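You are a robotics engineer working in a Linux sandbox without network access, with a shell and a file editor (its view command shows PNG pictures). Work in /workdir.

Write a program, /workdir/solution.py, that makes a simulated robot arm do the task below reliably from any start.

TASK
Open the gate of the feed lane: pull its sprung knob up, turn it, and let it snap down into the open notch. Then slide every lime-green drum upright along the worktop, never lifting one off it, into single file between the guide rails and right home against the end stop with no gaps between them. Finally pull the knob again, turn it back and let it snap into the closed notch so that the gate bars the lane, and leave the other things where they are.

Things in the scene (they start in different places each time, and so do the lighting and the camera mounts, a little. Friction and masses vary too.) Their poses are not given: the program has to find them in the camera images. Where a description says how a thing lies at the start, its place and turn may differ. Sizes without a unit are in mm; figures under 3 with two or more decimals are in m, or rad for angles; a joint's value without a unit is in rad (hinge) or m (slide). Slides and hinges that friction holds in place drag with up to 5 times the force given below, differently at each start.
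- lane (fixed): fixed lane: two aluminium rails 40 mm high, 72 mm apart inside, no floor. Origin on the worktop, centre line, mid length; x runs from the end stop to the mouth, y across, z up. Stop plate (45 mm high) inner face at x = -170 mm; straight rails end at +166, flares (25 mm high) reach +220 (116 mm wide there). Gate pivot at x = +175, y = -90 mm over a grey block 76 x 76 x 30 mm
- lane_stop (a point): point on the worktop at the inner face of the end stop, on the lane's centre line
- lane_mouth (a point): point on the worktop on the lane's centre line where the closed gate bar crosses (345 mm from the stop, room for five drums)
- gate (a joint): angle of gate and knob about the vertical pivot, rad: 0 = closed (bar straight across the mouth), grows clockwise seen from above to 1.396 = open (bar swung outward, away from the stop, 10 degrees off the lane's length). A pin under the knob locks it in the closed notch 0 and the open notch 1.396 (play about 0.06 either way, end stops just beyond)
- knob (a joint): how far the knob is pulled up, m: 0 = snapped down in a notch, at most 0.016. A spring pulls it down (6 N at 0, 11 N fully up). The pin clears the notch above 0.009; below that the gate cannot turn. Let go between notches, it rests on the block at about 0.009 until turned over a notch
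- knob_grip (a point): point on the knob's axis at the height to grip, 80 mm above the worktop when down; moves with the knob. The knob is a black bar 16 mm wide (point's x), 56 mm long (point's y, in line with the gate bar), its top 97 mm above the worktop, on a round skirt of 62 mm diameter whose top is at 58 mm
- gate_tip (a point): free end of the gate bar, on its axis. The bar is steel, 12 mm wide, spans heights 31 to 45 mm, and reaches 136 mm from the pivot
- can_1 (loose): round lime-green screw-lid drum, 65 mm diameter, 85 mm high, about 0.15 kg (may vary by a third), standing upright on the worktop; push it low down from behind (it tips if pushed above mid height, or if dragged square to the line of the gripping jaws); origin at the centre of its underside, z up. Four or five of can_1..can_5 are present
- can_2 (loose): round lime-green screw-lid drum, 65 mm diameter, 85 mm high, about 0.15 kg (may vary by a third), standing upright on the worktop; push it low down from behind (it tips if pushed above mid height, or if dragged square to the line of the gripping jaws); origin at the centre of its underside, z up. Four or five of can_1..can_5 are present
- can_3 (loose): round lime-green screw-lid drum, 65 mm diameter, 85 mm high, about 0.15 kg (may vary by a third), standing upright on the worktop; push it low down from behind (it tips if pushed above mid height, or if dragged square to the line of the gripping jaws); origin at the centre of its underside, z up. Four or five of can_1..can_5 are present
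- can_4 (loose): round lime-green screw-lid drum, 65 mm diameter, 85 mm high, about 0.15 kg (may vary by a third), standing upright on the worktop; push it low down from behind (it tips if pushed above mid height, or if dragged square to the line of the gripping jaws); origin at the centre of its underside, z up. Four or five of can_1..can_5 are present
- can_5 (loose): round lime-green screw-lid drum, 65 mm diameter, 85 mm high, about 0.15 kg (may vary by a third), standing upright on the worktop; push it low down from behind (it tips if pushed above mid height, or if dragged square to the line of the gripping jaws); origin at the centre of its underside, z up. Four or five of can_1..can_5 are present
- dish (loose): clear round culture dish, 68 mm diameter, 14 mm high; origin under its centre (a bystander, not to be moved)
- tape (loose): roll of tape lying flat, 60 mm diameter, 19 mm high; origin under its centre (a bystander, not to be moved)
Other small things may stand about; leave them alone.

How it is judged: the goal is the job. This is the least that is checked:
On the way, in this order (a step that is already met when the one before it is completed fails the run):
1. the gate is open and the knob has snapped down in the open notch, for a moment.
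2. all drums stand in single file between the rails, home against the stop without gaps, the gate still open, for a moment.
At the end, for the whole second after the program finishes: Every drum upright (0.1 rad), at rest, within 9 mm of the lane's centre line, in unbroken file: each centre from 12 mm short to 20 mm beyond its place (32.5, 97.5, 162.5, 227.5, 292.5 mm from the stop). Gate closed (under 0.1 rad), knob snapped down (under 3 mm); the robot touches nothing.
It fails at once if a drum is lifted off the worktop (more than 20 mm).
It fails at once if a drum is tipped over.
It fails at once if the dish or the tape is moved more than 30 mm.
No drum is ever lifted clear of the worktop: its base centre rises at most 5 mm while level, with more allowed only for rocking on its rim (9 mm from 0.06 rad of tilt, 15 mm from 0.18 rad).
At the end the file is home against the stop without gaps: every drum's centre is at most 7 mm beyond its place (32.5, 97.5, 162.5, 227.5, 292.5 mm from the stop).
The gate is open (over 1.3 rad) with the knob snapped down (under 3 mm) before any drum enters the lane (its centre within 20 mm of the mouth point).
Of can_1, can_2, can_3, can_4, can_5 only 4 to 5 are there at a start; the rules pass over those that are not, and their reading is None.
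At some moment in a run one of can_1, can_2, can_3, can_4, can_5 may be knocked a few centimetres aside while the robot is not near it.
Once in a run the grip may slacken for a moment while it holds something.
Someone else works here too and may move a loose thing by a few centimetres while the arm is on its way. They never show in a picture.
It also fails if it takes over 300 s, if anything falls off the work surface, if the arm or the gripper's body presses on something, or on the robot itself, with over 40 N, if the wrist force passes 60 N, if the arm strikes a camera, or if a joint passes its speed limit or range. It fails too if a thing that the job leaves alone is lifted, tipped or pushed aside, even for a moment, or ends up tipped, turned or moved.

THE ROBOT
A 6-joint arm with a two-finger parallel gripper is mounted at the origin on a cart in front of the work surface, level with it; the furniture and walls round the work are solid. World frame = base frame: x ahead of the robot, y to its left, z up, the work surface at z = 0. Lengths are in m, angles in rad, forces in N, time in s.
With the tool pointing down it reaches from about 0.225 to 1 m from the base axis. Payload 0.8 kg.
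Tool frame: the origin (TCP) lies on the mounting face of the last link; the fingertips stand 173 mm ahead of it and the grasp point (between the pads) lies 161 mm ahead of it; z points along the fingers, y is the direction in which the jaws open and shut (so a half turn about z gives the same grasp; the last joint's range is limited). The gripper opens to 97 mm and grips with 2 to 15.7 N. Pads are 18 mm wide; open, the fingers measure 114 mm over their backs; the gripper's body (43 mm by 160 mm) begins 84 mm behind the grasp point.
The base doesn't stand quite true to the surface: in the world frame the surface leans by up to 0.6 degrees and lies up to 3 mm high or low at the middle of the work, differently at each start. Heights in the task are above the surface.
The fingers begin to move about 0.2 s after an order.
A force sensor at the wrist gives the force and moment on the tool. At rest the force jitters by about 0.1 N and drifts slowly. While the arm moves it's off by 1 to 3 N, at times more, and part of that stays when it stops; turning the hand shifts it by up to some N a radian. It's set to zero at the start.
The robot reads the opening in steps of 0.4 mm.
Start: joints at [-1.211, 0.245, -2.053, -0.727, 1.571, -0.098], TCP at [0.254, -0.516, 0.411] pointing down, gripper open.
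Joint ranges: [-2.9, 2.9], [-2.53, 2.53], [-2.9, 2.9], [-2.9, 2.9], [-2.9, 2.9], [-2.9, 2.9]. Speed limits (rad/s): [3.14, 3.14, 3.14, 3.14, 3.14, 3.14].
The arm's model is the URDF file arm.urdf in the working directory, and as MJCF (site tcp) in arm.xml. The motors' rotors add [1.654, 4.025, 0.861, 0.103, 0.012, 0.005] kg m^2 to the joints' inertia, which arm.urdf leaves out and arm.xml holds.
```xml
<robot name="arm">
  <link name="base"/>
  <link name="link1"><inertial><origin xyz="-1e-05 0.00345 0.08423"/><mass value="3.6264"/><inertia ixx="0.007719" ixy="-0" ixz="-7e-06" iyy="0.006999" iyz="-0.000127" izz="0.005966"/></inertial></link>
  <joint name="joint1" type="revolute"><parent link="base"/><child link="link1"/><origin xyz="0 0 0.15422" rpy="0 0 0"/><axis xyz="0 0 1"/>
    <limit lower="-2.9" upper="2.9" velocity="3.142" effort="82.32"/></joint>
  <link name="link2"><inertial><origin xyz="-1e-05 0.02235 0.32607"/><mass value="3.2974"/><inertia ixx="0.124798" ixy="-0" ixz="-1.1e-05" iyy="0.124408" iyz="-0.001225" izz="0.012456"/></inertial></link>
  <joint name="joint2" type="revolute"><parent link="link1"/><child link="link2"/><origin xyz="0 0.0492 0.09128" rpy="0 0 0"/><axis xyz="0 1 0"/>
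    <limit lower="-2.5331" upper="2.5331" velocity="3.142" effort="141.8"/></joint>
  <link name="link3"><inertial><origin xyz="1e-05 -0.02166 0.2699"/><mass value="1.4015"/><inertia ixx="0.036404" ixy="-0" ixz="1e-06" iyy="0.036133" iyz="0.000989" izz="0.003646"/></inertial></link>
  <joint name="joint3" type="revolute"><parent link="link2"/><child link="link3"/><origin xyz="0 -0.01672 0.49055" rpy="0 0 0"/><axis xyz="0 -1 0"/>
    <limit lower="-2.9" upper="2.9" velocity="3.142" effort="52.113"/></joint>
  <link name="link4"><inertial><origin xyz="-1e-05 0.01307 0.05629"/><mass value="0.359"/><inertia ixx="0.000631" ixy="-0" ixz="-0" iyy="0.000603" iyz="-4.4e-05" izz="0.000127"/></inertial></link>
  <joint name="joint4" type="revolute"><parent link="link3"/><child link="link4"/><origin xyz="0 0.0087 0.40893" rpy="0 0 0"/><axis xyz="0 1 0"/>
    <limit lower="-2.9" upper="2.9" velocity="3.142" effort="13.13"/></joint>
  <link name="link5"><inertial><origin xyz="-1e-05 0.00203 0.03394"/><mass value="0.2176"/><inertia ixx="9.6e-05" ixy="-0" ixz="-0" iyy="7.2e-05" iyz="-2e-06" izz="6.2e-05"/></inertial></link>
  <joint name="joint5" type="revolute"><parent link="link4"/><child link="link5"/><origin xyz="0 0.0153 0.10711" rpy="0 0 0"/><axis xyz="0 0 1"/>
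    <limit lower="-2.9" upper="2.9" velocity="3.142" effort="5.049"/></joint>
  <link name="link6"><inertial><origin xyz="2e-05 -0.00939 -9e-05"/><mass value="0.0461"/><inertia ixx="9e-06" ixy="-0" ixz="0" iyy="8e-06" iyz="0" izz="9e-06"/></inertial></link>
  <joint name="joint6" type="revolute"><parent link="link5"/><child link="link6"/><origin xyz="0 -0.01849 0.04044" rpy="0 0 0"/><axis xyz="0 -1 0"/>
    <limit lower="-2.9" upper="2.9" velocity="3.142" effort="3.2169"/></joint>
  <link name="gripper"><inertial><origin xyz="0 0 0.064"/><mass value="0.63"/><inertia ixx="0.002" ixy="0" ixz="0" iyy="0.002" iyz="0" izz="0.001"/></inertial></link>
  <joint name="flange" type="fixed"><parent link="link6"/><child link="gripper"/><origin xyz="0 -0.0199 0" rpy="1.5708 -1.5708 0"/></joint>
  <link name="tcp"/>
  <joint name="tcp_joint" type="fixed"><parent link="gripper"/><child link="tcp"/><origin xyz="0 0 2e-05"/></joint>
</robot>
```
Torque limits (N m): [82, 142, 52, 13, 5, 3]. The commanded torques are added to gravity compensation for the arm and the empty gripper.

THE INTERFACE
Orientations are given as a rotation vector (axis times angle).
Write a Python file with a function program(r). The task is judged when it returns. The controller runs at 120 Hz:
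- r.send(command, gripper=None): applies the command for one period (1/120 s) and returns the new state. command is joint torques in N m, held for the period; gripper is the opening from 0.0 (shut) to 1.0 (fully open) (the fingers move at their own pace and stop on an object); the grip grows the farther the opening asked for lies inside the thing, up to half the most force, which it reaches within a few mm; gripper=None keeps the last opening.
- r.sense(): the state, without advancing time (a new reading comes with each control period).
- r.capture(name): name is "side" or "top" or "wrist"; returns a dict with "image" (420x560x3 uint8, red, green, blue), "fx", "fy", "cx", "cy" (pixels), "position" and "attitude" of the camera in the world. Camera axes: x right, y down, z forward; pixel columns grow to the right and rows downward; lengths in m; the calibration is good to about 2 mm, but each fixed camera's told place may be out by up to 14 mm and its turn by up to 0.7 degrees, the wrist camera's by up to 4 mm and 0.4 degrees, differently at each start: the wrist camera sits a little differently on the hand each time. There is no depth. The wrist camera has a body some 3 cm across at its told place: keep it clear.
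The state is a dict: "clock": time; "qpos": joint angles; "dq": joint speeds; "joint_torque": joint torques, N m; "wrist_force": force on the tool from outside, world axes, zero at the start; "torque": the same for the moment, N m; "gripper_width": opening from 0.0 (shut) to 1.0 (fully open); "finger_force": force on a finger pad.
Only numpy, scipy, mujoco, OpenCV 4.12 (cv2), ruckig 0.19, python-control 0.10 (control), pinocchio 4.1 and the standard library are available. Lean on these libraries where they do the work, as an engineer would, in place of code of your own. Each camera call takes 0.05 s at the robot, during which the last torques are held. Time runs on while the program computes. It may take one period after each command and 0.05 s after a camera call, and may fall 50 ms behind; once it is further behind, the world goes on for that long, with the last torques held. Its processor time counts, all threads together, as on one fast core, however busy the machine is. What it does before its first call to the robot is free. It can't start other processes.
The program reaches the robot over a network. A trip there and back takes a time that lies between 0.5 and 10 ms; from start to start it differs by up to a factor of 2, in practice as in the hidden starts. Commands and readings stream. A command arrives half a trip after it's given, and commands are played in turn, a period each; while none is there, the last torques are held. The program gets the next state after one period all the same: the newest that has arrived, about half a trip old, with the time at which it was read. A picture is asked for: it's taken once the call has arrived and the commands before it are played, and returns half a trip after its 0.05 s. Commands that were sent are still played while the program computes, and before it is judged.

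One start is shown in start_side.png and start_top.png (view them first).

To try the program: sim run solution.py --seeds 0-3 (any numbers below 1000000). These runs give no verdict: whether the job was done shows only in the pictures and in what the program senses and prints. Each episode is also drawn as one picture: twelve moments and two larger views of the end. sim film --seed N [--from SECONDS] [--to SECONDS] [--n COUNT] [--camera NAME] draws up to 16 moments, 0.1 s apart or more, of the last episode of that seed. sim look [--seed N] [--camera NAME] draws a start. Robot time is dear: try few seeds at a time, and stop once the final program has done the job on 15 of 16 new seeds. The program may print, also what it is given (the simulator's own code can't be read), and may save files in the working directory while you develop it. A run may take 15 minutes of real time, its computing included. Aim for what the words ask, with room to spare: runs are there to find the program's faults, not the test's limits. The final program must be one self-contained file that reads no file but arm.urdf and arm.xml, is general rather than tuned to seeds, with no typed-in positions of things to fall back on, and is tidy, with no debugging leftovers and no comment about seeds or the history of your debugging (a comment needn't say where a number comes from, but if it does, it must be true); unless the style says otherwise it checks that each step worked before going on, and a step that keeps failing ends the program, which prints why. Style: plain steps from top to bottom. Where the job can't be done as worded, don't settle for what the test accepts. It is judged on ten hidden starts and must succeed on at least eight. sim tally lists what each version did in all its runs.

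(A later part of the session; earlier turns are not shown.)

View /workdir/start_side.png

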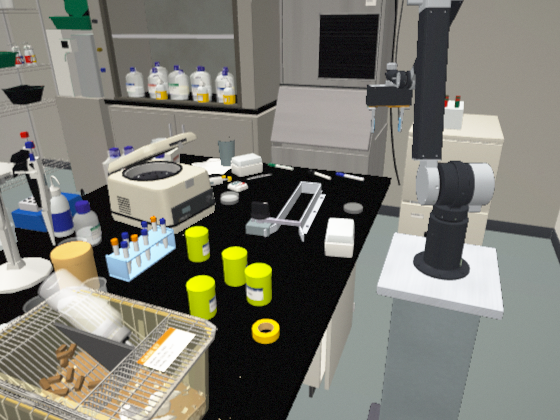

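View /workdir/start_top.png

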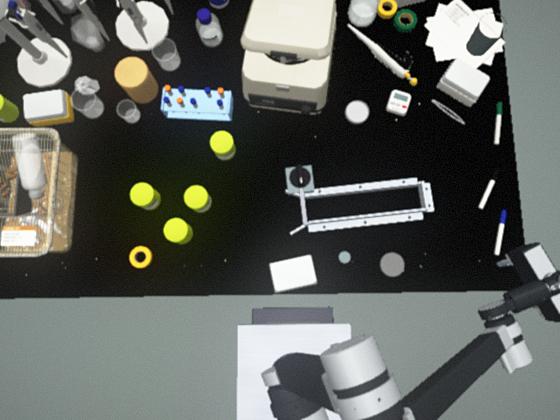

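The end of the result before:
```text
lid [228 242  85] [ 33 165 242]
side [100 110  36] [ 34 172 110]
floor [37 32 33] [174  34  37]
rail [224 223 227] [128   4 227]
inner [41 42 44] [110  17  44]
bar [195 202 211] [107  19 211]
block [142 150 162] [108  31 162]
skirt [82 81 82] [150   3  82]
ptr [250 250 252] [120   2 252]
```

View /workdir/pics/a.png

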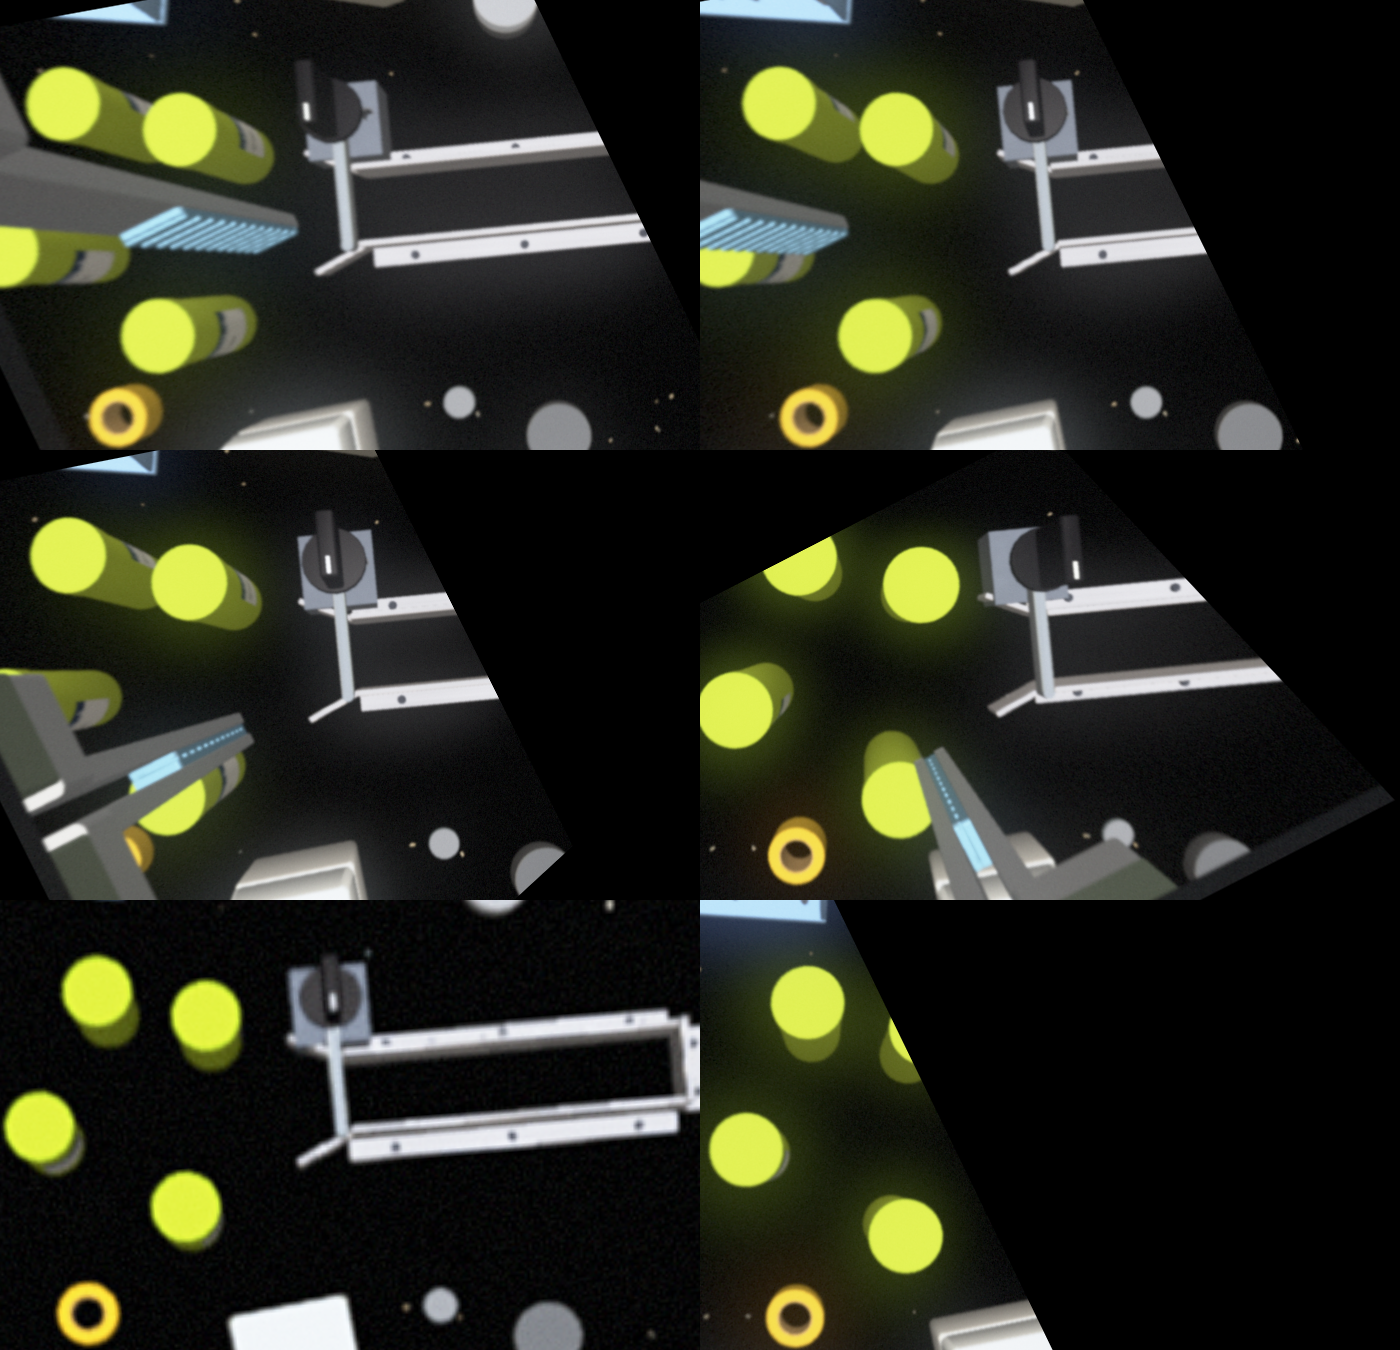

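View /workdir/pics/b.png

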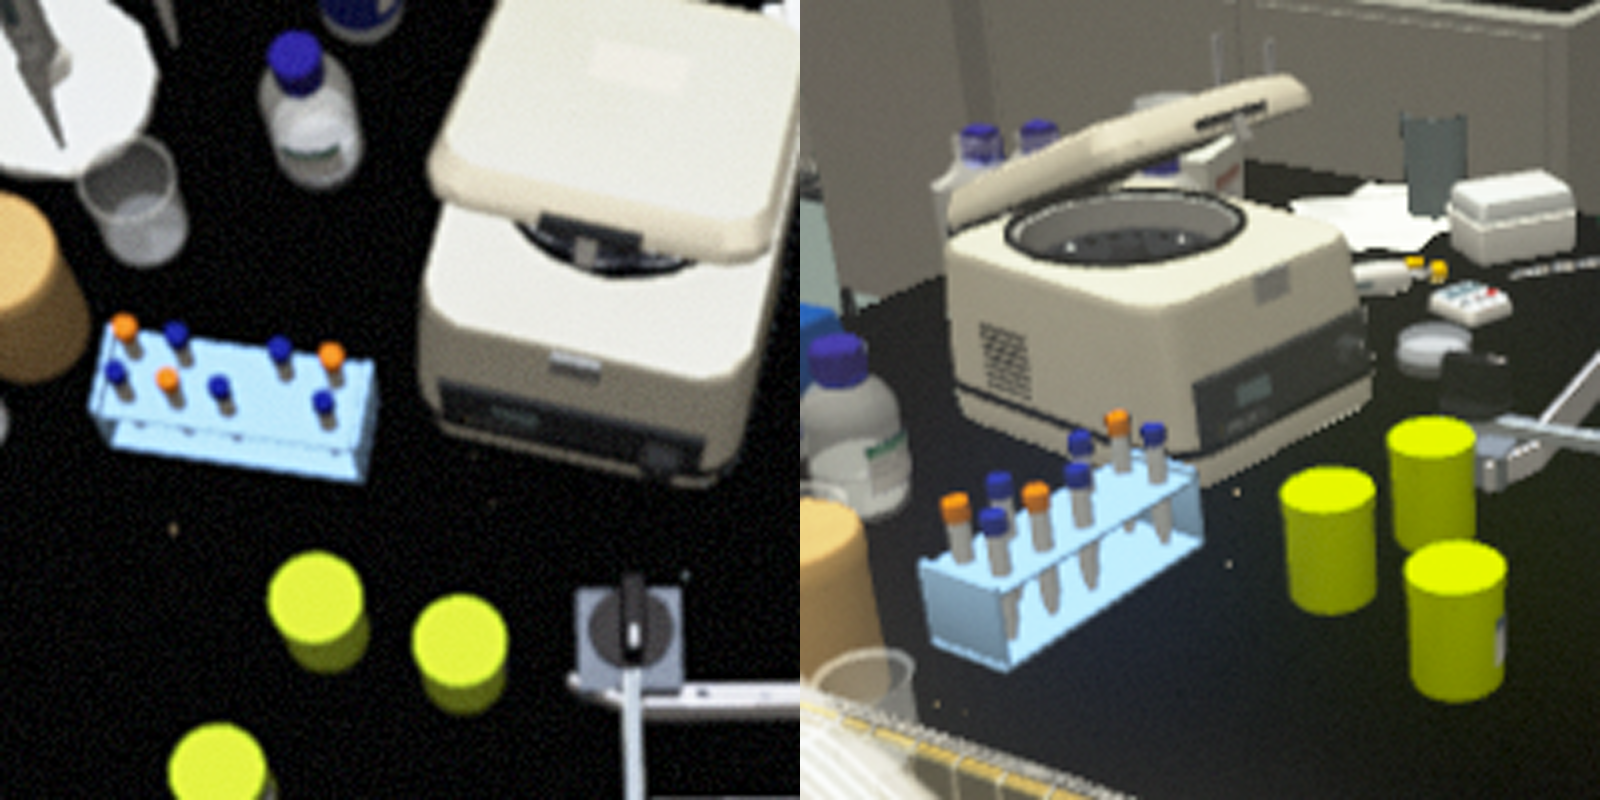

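```bash
cd /workdir && cat >> dev/v3.py <<'EOF'
for n,a,b in [('top corner',(260,81),(167.5,176)),('bottom',(257.5,106),(182.5,221)),('lid',(260,42),(157,132)),('tube',(230.5,100.5),(168.7,207.5)),('topR',(331,93),(216,158)),('botR',(329,120),(222,199)),('rackbase',(240,120),(181,236))]:
    X=cv2.triangulatePoints(P(pics[0]),P(pics[1]),np.array(a,float),np.array(b,float)).ravel(); print(n,X[:3]/X[3])
EOF
python dev/v3.py | tail -7; time (for s in $(seq 13 60); do sim look --seed $s --camera top >/dev/null; done); python -c "
import cv2,numpy as np
ims=[cv2.imread(f'pics/look_{s}.png')[70:310,50:450] for s in range(13,61)]
for k in range(2):
  cv2.imwrite(f'pics/m{k}.png',np.vstack([np.hstack(ims[24*k+4*i:24*k+4*i+4]) for i in range(6)]))
"
```

View /workdir/pics/m0.png

View /workdir/pics/m1.png

```text
top corner [0.8413 0.1222 0.128 ]
bottom [ 0.8117  0.1293 -0.0104]
lid [0.8781 0.1166 0.2627]
tube [0.7917 0.2042 0.0724]
topR [ 0.8104 -0.0845  0.131 ]
botR [ 0.7953 -0.0938 -0.026 ]
rackbase [ 0.773   0.1835 -0.0294]

real	8m31.019s
user	0m3.681s
sys	0m2.661s
```

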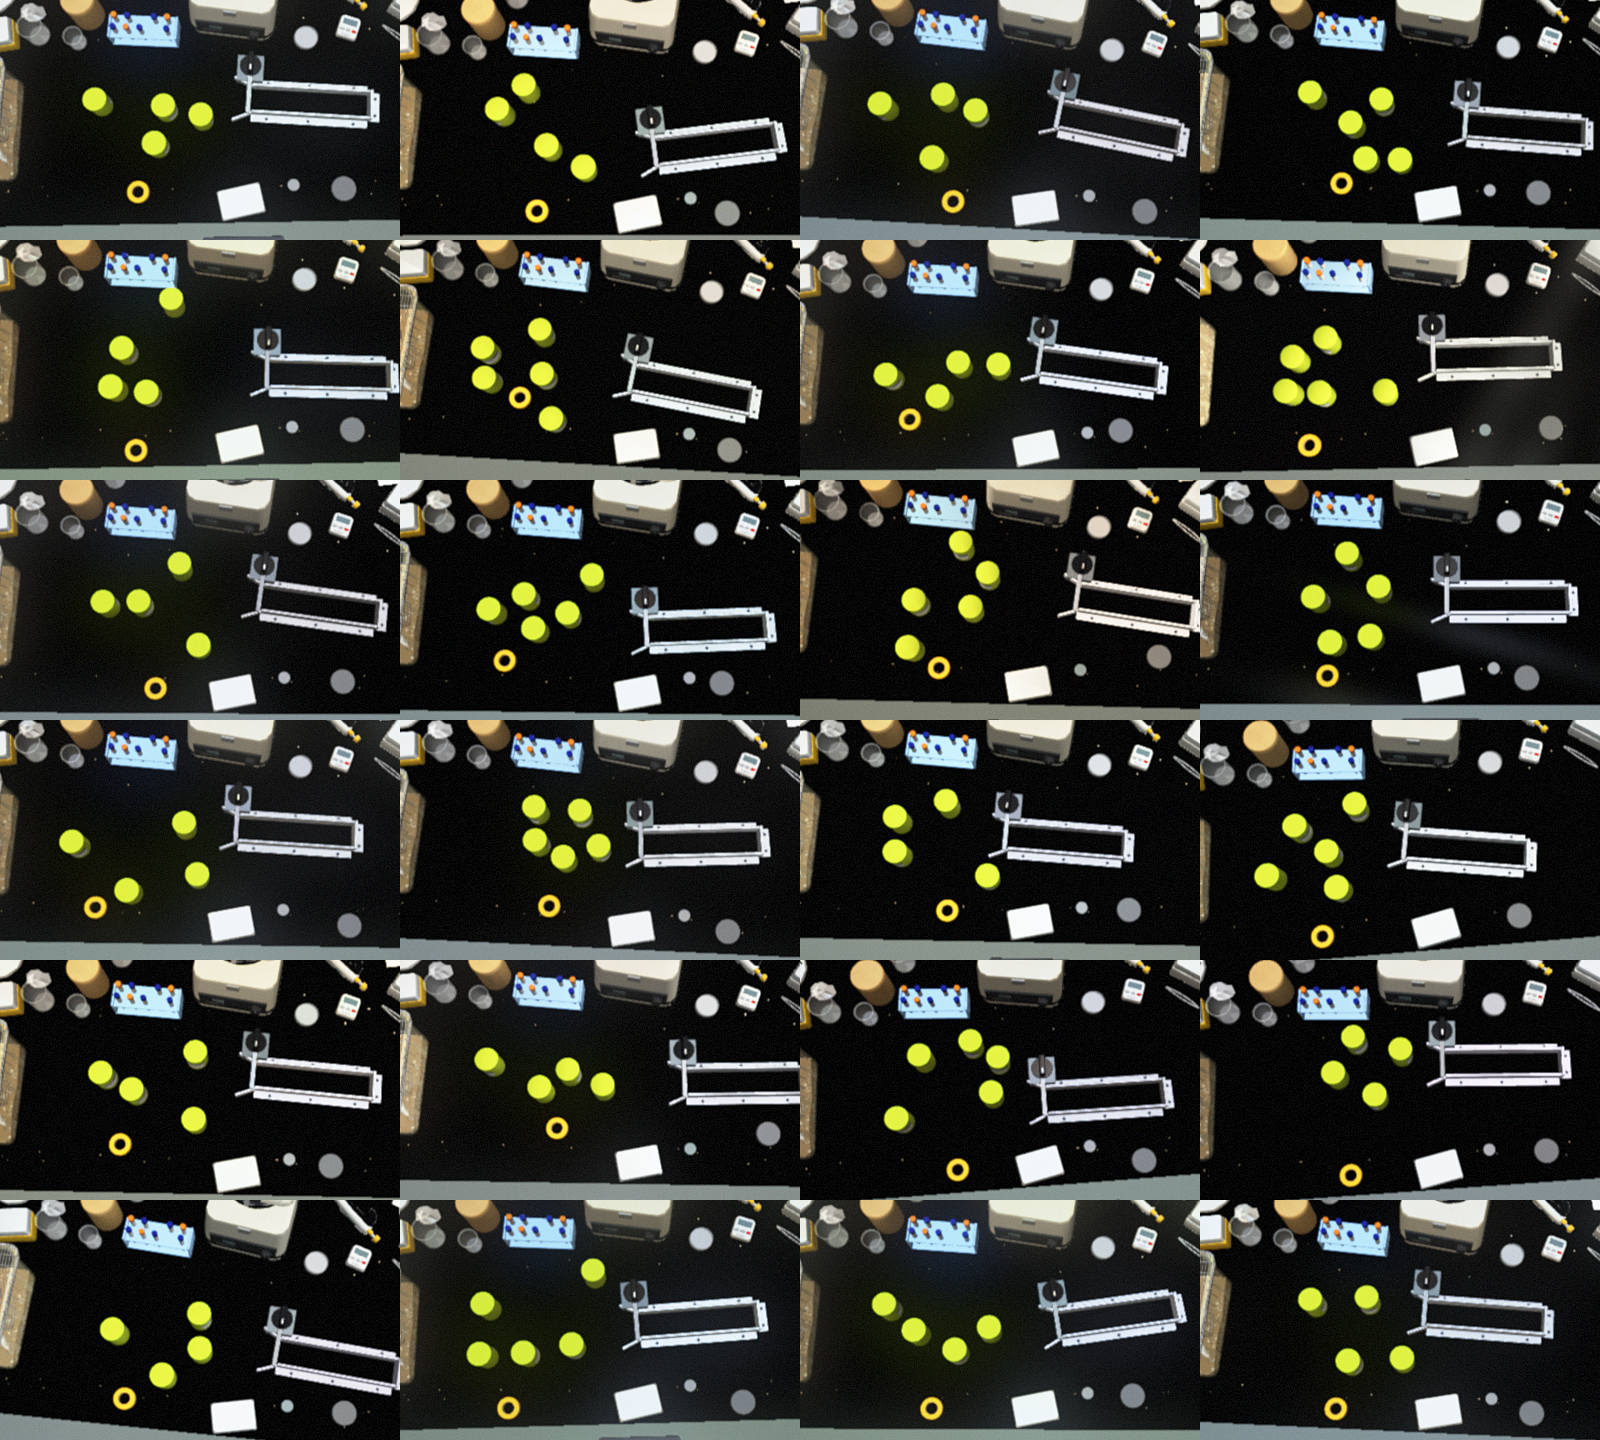

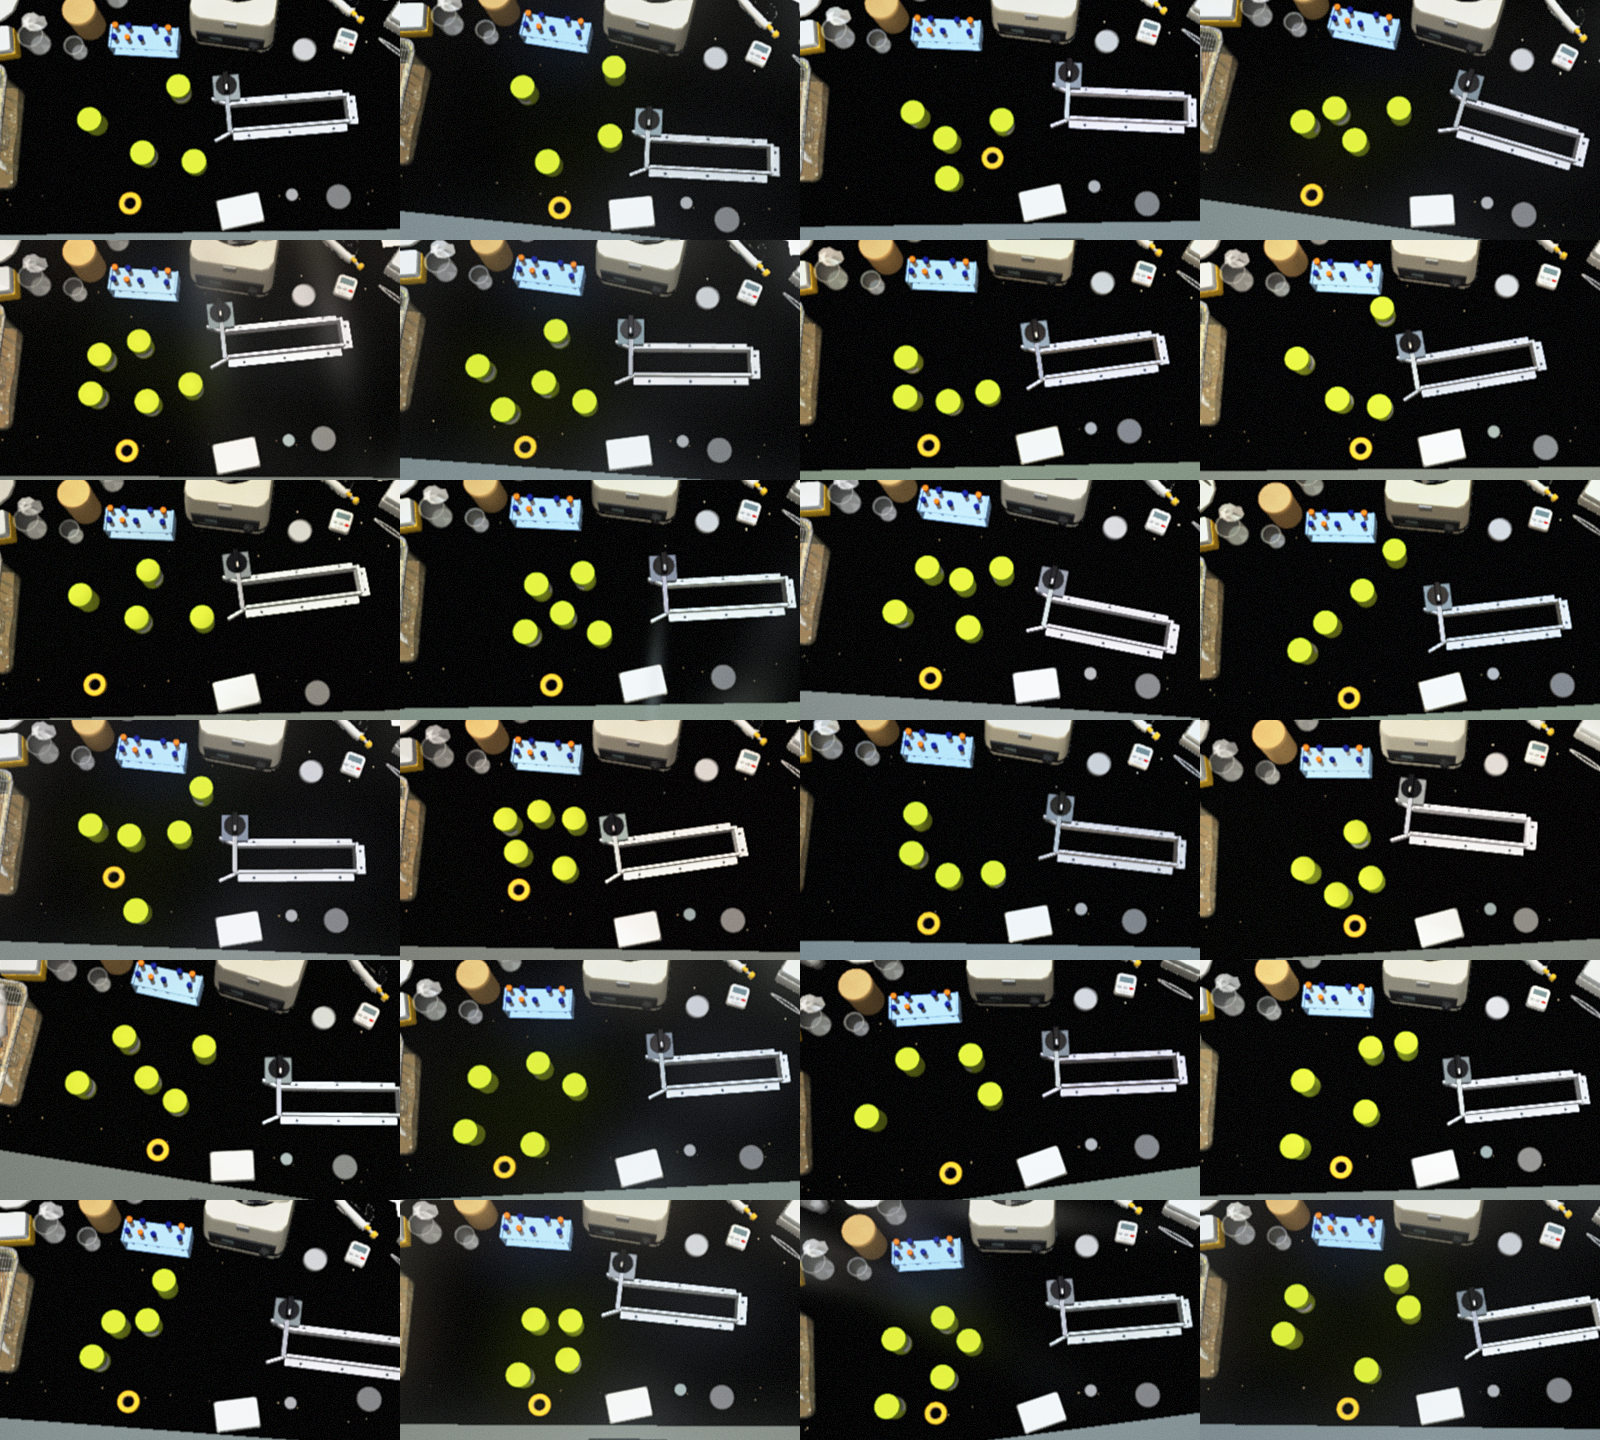

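```bash
cd /workdir && cat > dev/p_head.py <<'EOF'
"""Open the feed lane's gate, slide the lime drums home in single file, shut the gate.

The steps are in program(), at the end. Lengths are in m, angles in rad. Unless said
otherwise, places are in the bench frame: the world frame, levelled onto the worktop.
A hand pose is (x, y, z, yaw, lean, tip): the place of the fingertips, the heading of
the side that carries the camera, and the hand's tilt about the line of the jaws (lean)
and about the horizontal square to it (tip).
"""
import cv2
import mujoco
import numpy as np
from ruckig import (ControlInterface, InputParameter, OutputParameter, Result, Ruckig,
                    Synchronization)
from scipy.ndimage import distance_transform_edt, map_coordinates, maximum_filter
from scipy.optimize import least_squares
from scipy.sparse import csr_matrix
from scipy.sparse.csgraph import dijkstra
from scipy.spatial.transform import Rotation

cv2.setNumThreads(1)

EOF
cat > dev/p_arm.py <<'EOF'
DT = 1 / 120
FINGER_REACH = 0.173
JAW_SPAN = 0.097


class Failure(Exception):
    """A step that could not be done."""


def turn(angle):
    c, s = np.cos(angle), np.sin(angle)
    return np.array([[c, -s], [s, c]])


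def wrap(angle):
    return (angle + np.pi) % (2 * np.pi) - np.pi


def pose(xy, z, yaw, lean=0.0, tip=0.0):
    return np.array([xy[0], xy[1], z, yaw, lean, tip])


# ---------------------------------------------------------------- the arm

class Arm:
    """Straight-line moves of the hand under joint torque control."""

    TORQUE_LIMIT = np.array([82, 142, 52, 13, 5, 3.0])
    VISCOUS = np.array([3.5, 7.0, 2.6, 0.4, 0.22, 0.16])
    EXTRA_STIFFNESS = np.array([0, 0, 0, 15, 6, 5.0])
    EXTRA_DAMPING = np.array([0, 0, 0, 0, 0, 0.0])

    def __init__(self, robot):
        self.model = mujoco.MjModel.from_xml_path("arm.xml")
        self.data = mujoco.MjData(self.model)
        self.robot = robot
        self.state = robot.sense()
        self.bench_rotation, self.bench_origin = np.eye(3), np.zeros(3)
        self.friction = np.array([4.2, 8.5, 3.2, 0.75, 0.28, 0.2])  # refined while moving
        self.integral = np.zeros(6)
        self.wrench = np.zeros(6)
        self.opening = 1.0
        self.q_goal = np.array(self.state["qpos"])
        self.v_goal = np.zeros(6)
        place, axes = self.hand()
        self.pose = pose(place, place[2], np.arctan2(axes[1, 0], axes[0, 0]))

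    def kinematics(self, q):
        """Flange place, axes and Jacobian in the world."""
        self.data.qpos[:] = q
        mujoco.mj_kinematics(self.model, self.data)
        mujoco.mj_comPos(self.model, self.data)
        jacobian = np.zeros((6, 6))
        mujoco.mj_jacSite(self.model, self.data, jacobian[:3], jacobian[3:], 0)
        return self.data.site_xpos[0].copy(), self.data.site_xmat[0].reshape(3, 3).copy(), jacobian

    def hand(self):
        """Measured place of the fingertips and axes of the hand."""
        flange, axes, _ = self.kinematics(self.state["qpos"])
        place = flange + FINGER_REACH * axes[:, 2] - self.bench_origin
        return self.bench_rotation.T @ place, self.bench_rotation.T @ axes

    def joints_for(self, target):
        """Joint angles for a hand pose close to the present one."""
        axes = Rotation.from_euler("ZYX", [target[3], -target[4], np.pi + target[5]]).as_matrix()
        axes = self.bench_rotation @ axes
        flange = self.bench_origin + self.bench_rotation @ target[:3] - FINGER_REACH * axes[:, 2]
        q = self.q_goal.copy()
        for _ in range(2):
            at, axes_at, jacobian = self.kinematics(q)
            error = np.r_[flange - at, Rotation.from_matrix(axes @ axes_at.T).as_rotvec()]
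            q += np.linalg.solve(jacobian, error)
        return q

    def tick(self, q_goal):
        """One period of PID control, with inertia, friction and wrist load fed forward."""
        v_goal = (q_goal - self.q_goal) / DT
        a_goal = np.clip((v_goal - self.v_goal) / DT, -10, 10)
        q, v = self.state["qpos"], self.state["dq"]
        error, v_error = self.q_goal - self.v_goal * DT / 2 - q, self.v_goal - v
        self.q_goal, self.v_goal = q_goal, v_goal

        jacobian = self.kinematics(q)[2]
        mujoco.mj_forward(self.model, self.data)
        inertia = np.zeros((6, 6))
        mujoco.mj_fullM(self.model, inertia, self.data.qM)
        spring = 400 * inertia @ error + self.EXTRA_STIFFNESS * error
        self.integral += DT * 5 * spring
        self.integral = np.clip(self.integral, -1.5 * self.friction, 1.5 * self.friction)
        sliding = np.sign(v_goal) * (np.abs(v_goal) > 0.03) * (v * v_goal > 0)
        if np.linalg.norm(self.wrench[:3]) < 4:
            learnt = DT * 2 * sliding * self.integral
            self.friction += learnt
            self.integral -= sliding * learnt
        drive = np.clip((v_goal + 8 * error) / 0.002, -1, 1)
        load = jacobian.T @ self.wrench * np.array([0, 0, 0, 0.7, 0.7, 0.7])
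        torque = (inertia @ (a_goal + 32 * v_error) + spring + self.integral - load
                  + 0.95 * self.friction * drive + self.VISCOUS * v_goal)
        self.send(np.clip(torque, -self.TORQUE_LIMIT, self.TORQUE_LIMIT))

    def send(self, torque):
        self.state = self.robot.send(torque, self.opening)
        self.wrench += 0.25 * (np.r_[self.state["wrist_force"], self.state["torque"]] - self.wrench)

    def wait(self, seconds):
        for _ in range(round(seconds / DT)):
            self.tick(self.q_goal)

    def rest(self):
        """Stand on the joints' friction, which is safe for as long as a computation takes."""
        self.wait(0.15)
        self.integral[:] = 0
        for _ in range(3):
            self.send(np.zeros(6))

    def move(self, target, speed=0.35, spin=1.3, stop=None):
        """Go straight to a pose. Returns False if stop() cut the move short."""
        planner, now, then = Ruckig(6, DT), InputParameter(6), OutputParameter(6)
        limits = np.array([speed, speed, speed, spin, 0.6, 0.6])
        way = np.linalg.norm(target[:3] - self.pose[:3])
        if way > 1e-4:
            limits[:3] *= np.maximum(np.abs(target[:3] - self.pose[:3]) / way, 0.05)
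        now.current_position, now.target_position = self.pose, target
        now.max_velocity = limits
        now.max_acceleration, now.max_jerk = 4 * limits, 30 * limits
        now.synchronization = Synchronization.Phase
        finished = True
        while True:
            result = planner.update(now, then)
            self.pose = np.array(then.new_position)
            self.tick(self.joints_for(self.pose))
            then.pass_to_input(now)
            if result != Result.Working:
                return finished
            if finished and stop is not None and stop():
                finished = False
                now.control_interface = ControlInterface.Velocity
                now.max_acceleration, now.max_jerk = 20 * limits, 1000 * limits

EOF
cat > dev/fake.py <<'EOF'
import numpy as np, mujoco, sys
exec(open('dev/p_head.py').read()+open('dev/p_arm.py').read())
class Fake:
    def __init__(s,delay,fs,seed=0):
        s.m=mujoco.MjModel.from_xml_path('arm.xml'); s.m.opt.gravity[:]=0; s.m.opt.timestep=1/960; s.m.opt.integrator=3
        s.fc=np.array([4.65,9.8,3.62,.83,.33,.228])*fs; s.m.dof_damping[:]=np.array([3.85,8,2.8,.4,.26,.182])*fs
        s.m.dof_solimp[:,:2]=.9999; s.m.dof_solref[:,0]=.003
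        s.d=mujoco.MjData(s.m); s.d.qpos[:]=[-1.211,0.245,-2.053,-0.727,1.571,-0.098]; s.delay=delay; s.buf=[np.zeros(6)]*delay
        s.F=np.zeros(3); s.rng=np.random.default_rng(seed); s.log=[]; mujoco.mj_forward(s.m,s.d)
    def sense(s):
        ax=s.d.site_xmat[0].reshape(3,3)[:,2]
        return dict(clock=s.d.time,qpos=s.d.qpos+s.rng.normal(0,4e-6,6),dq=s.d.qvel+s.rng.normal(0,6e-4,6),wrist_force=s.F+s.rng.normal(0,.3,3),torque=np.cross(ax*.165,s.F))
    def send(s,tau,g):
        for i in range(8):
            s.buf.append(tau); t=s.buf.pop(0); s.m.dof_frictionloss[:]=s.fc*(1+.18*np.exp(-(s.d.qvel/.005)**2))
            s.d.qfrc_applied[:]=t; p=s.d.site_xpos[0]+.165*s.d.site_xmat[0].reshape(3,3)[:,2]
            mujoco.mj_applyFT(s.m,s.d,s.F,np.zeros(3),p,7,s.d.qfrc_applied); mujoco.mj_step(s.m,s.d)
        if hasattr(s,'arm'):
            p,ax=s.arm.hand(); s.log.append(np.r_[s.d.time,(p-s.prev[:3])*1e3,1e3*(s.d.qpos-s.arm.q_goal)]); s.prev=s.arm.pose.copy()
        return s.sense()
import matplotlib; matplotlib.use('Agg'); import matplotlib.pyplot as plt
fig,ax=plt.subplots(4,2,figsize=(18,13))
for k,(dl,fs) in enumerate([(1,1),(14,1),(14,.75),(8,1.3)]):
    r=Fake(dl,fs); a=Arm(r); r.arm=a; r.prev=a.pose.copy()
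    a.move(pose((.5,0),.25,0)); a.rest(); a.move(pose((.55,-.1),.15,1.5)); a.rest();a.move(pose((.45,.3),.12,-.5,.2)); a.rest()
    a.move(pose((.45,.3),.01,-.5),.12); a.wait(.5); r.F=np.array([0,3,2.]); a.move(pose((.55,.1),.01,0),.1);a.move(pose((.55,-.1),.01,0),.1); r.F*=0; a.wait(.5)
    a.move(pose((.55,-.1),.0,0),.01); a.move(pose((.55,-.08),.0,0),.01);a.rest()
    L=np.array(r.log); ax[k,0].plot(L[:,0],L[:,1:4]); ax[k,0].set_ylim(-3,3); ax[k,1].plot(L[:,0],L[:,4:]); ax[k,0].grid(); print(a.friction/r.fc)
plt.tight_layout(); plt.savefig('pics/a.png')
EOF
python dev/fake.py
```

```text
Traceback (most recent call last):
  File "/workdir/dev/fake.py", line 25, in <module>
    a.move(pose((.5,0),.25,0)); a.rest(); a.move(pose((.55,-.1),.15,1.5)); a.rest();a.move(pose((.45,.3),.12,-.5,.2)); a.rest()
    ~~~~~~^^^^^^^^^^^^^^^^^^^^
  File "<string>", line 152, in move
  File "<string>", line 107, in tick
TypeError: mj_fullM(): incompatible function arguments. The following argument types are supported:
    1. (m: mujoco._structs.MjModel, d: mujoco._structs.MjData, dst: typing.Annotated[numpy.typing.NDArray[numpy.float64], "[m, n]", "flags.writeable", "flags.c_contiguous"]) -> None

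Invoked with: <mujoco._structs.MjModel object at 0x7f1fb3a2c430>, array([[0., 0., 0., 0., 0., 0.],
       [0., 0., 0., 0., 0., 0.],
       [0., 0., 0., 0., 0., 0.],
       [0., 0., 0., 0., 0., 0.],
       [0., 0., 0., 0., 0., 0.],
       [0., 0., 0., 0., 0., 0.]]), array([ 2.25812468e+00,  5.20697261e+00, -9.15564252e-02,  1.36582492e+00,
       -2.89049852e-01, -2.47770214e-02,  1.32534283e-01, -9.33256668e-02,
        8.01374262e-02,  3.69402311e-03,  2.07124686e-02, -1.73363267e-06,
        5.29406873e-06, -6.67948198e-06,  3.73802115e-02,  5.62800039e-03,
        1.19477201e-07,  1.70005530e-07,  9.36958295e-09,  3.04174769e-07,
       -1.00561578e-03])
```

```bash
cd /workdir && sed -i 's/mujoco.mj_fullM(self.model, inertia, self.data.qM)/mujoco.mj_fullM(self.model, self.data, inertia)/' dev/p_arm.py && python dev/fake.py
```

View /workdir/pics/a.png

```text
[1.43928358 1.07716922 1.00578057 1.16904613 1.07326817 1.07106505]
[1.43350389 1.06683736 1.00488477 1.16737831 1.07327157 1.06995548]
[1.51026473 1.00739947 0.97322132 1.19360429 1.03441064 1.026713  ]
[1.38257473 1.11183337 1.02719088 1.14978379 1.09739821 1.10086693]
```

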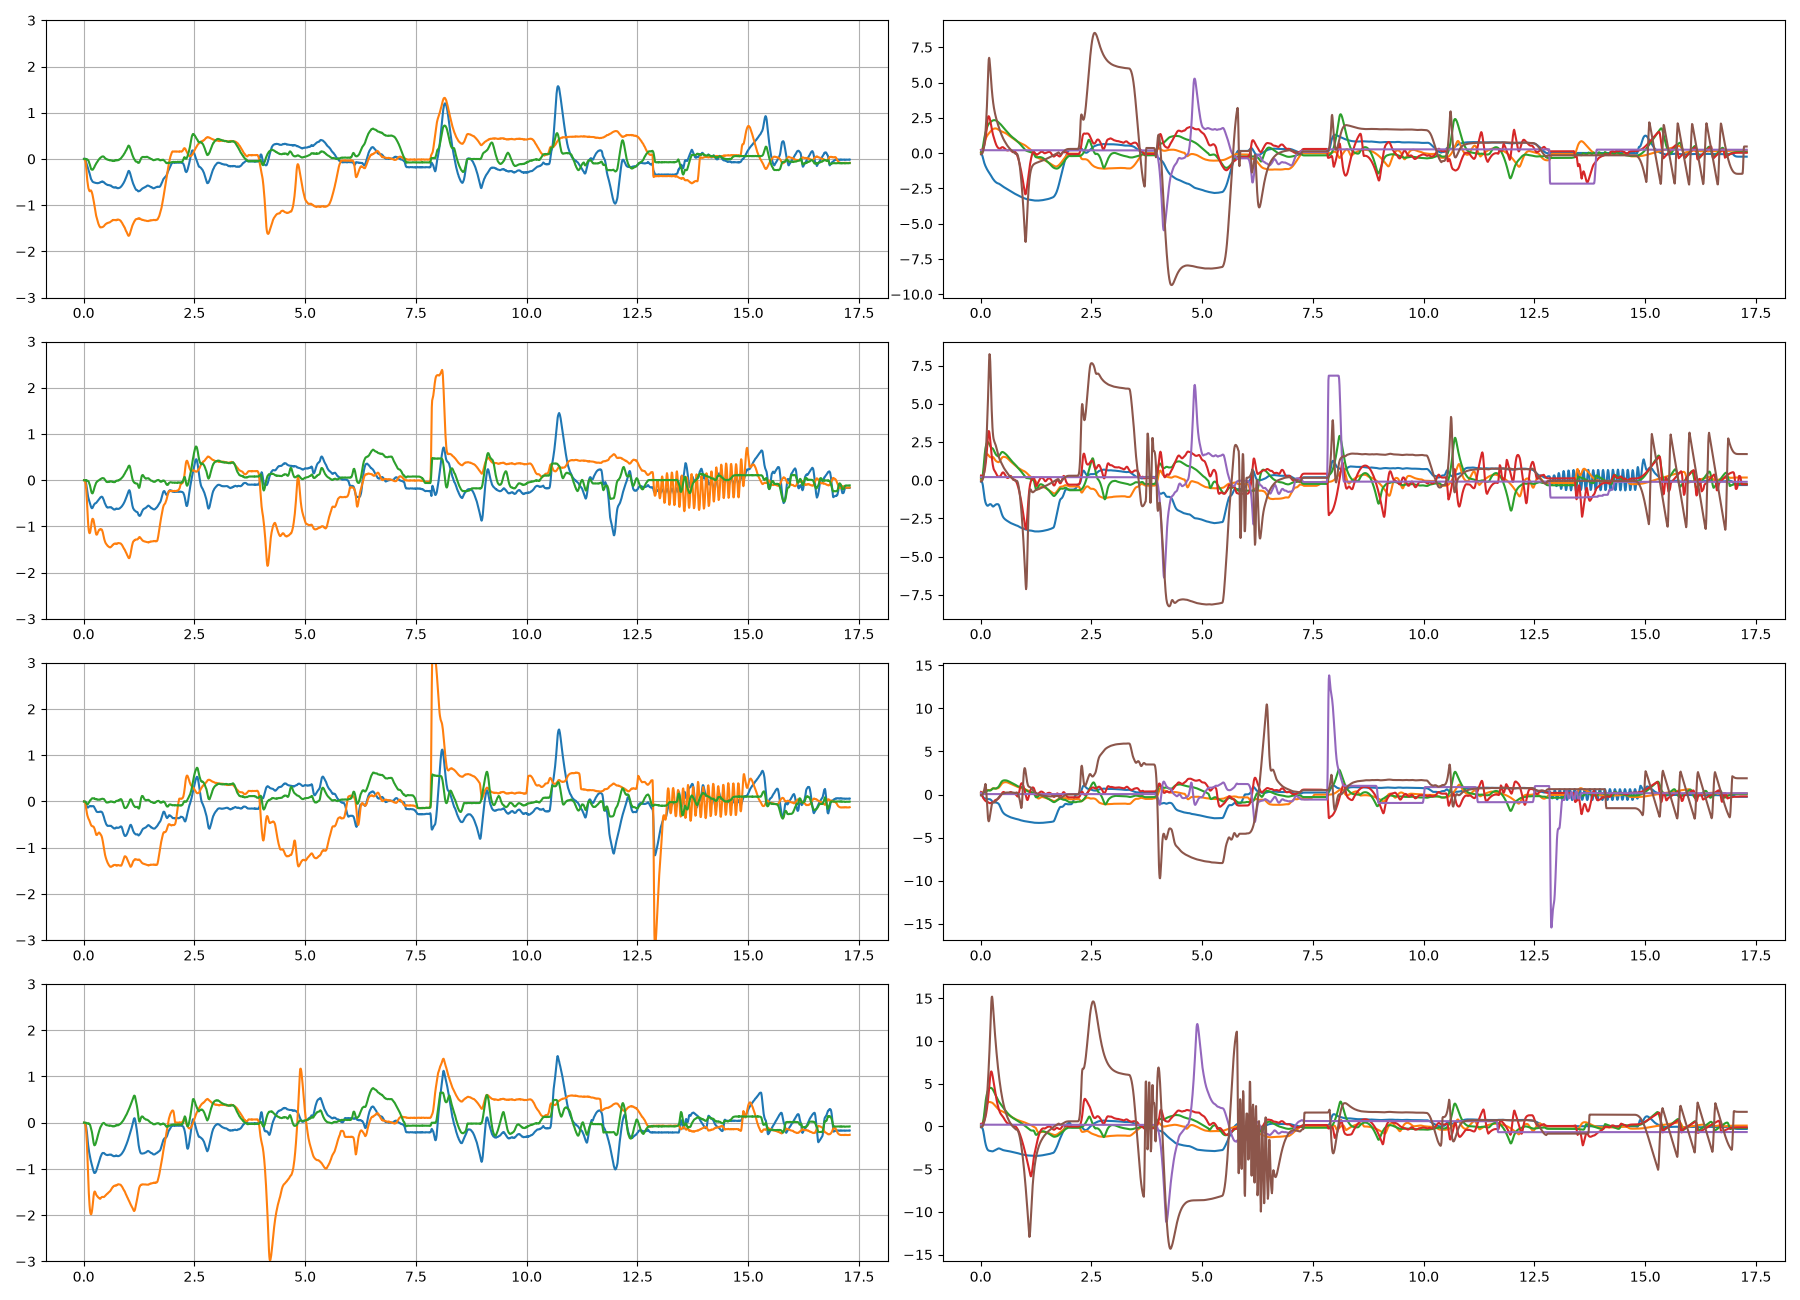

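```bash
cd /workdir && python - <<'EOF'
s=open('dev/p_arm.py').read()
s=s.replace("def tick(self, q_goal):","def tick(self, q_goal, free=False):").replace("if np.linalg.norm(self.wrench[:3]) < 4:","if free:").replace("self.tick(self.joints_for(self.pose))","self.tick(self.joints_for(self.pose), free=stop is None)").replace("    EXTRA_DAMPING = np.array([0, 0, 0, 0, 0, 0.0])\n","").replace("0.95 * self.friction","0.9 * self.friction")
open('dev/p_arm.py','w').write(s)
import cv2,numpy as np
ims=[cv2.resize(cv2.imread(f'pics/look_{s}.png')[110:290,100:450],None,fx=2.5,fy=2.5,interpolation=cv2.INTER_CUBIC) for s in (20,23,41,50)]
cv2.imwrite('pics/a.png',np.vstack([np.hstack(ims[:2]),np.hstack(ims[2:])]))
EOF
sim look --seed 20 --camera side
```

View /workdir/pics/a.png

```text
picture: /workdir/pics/look_61.png
```

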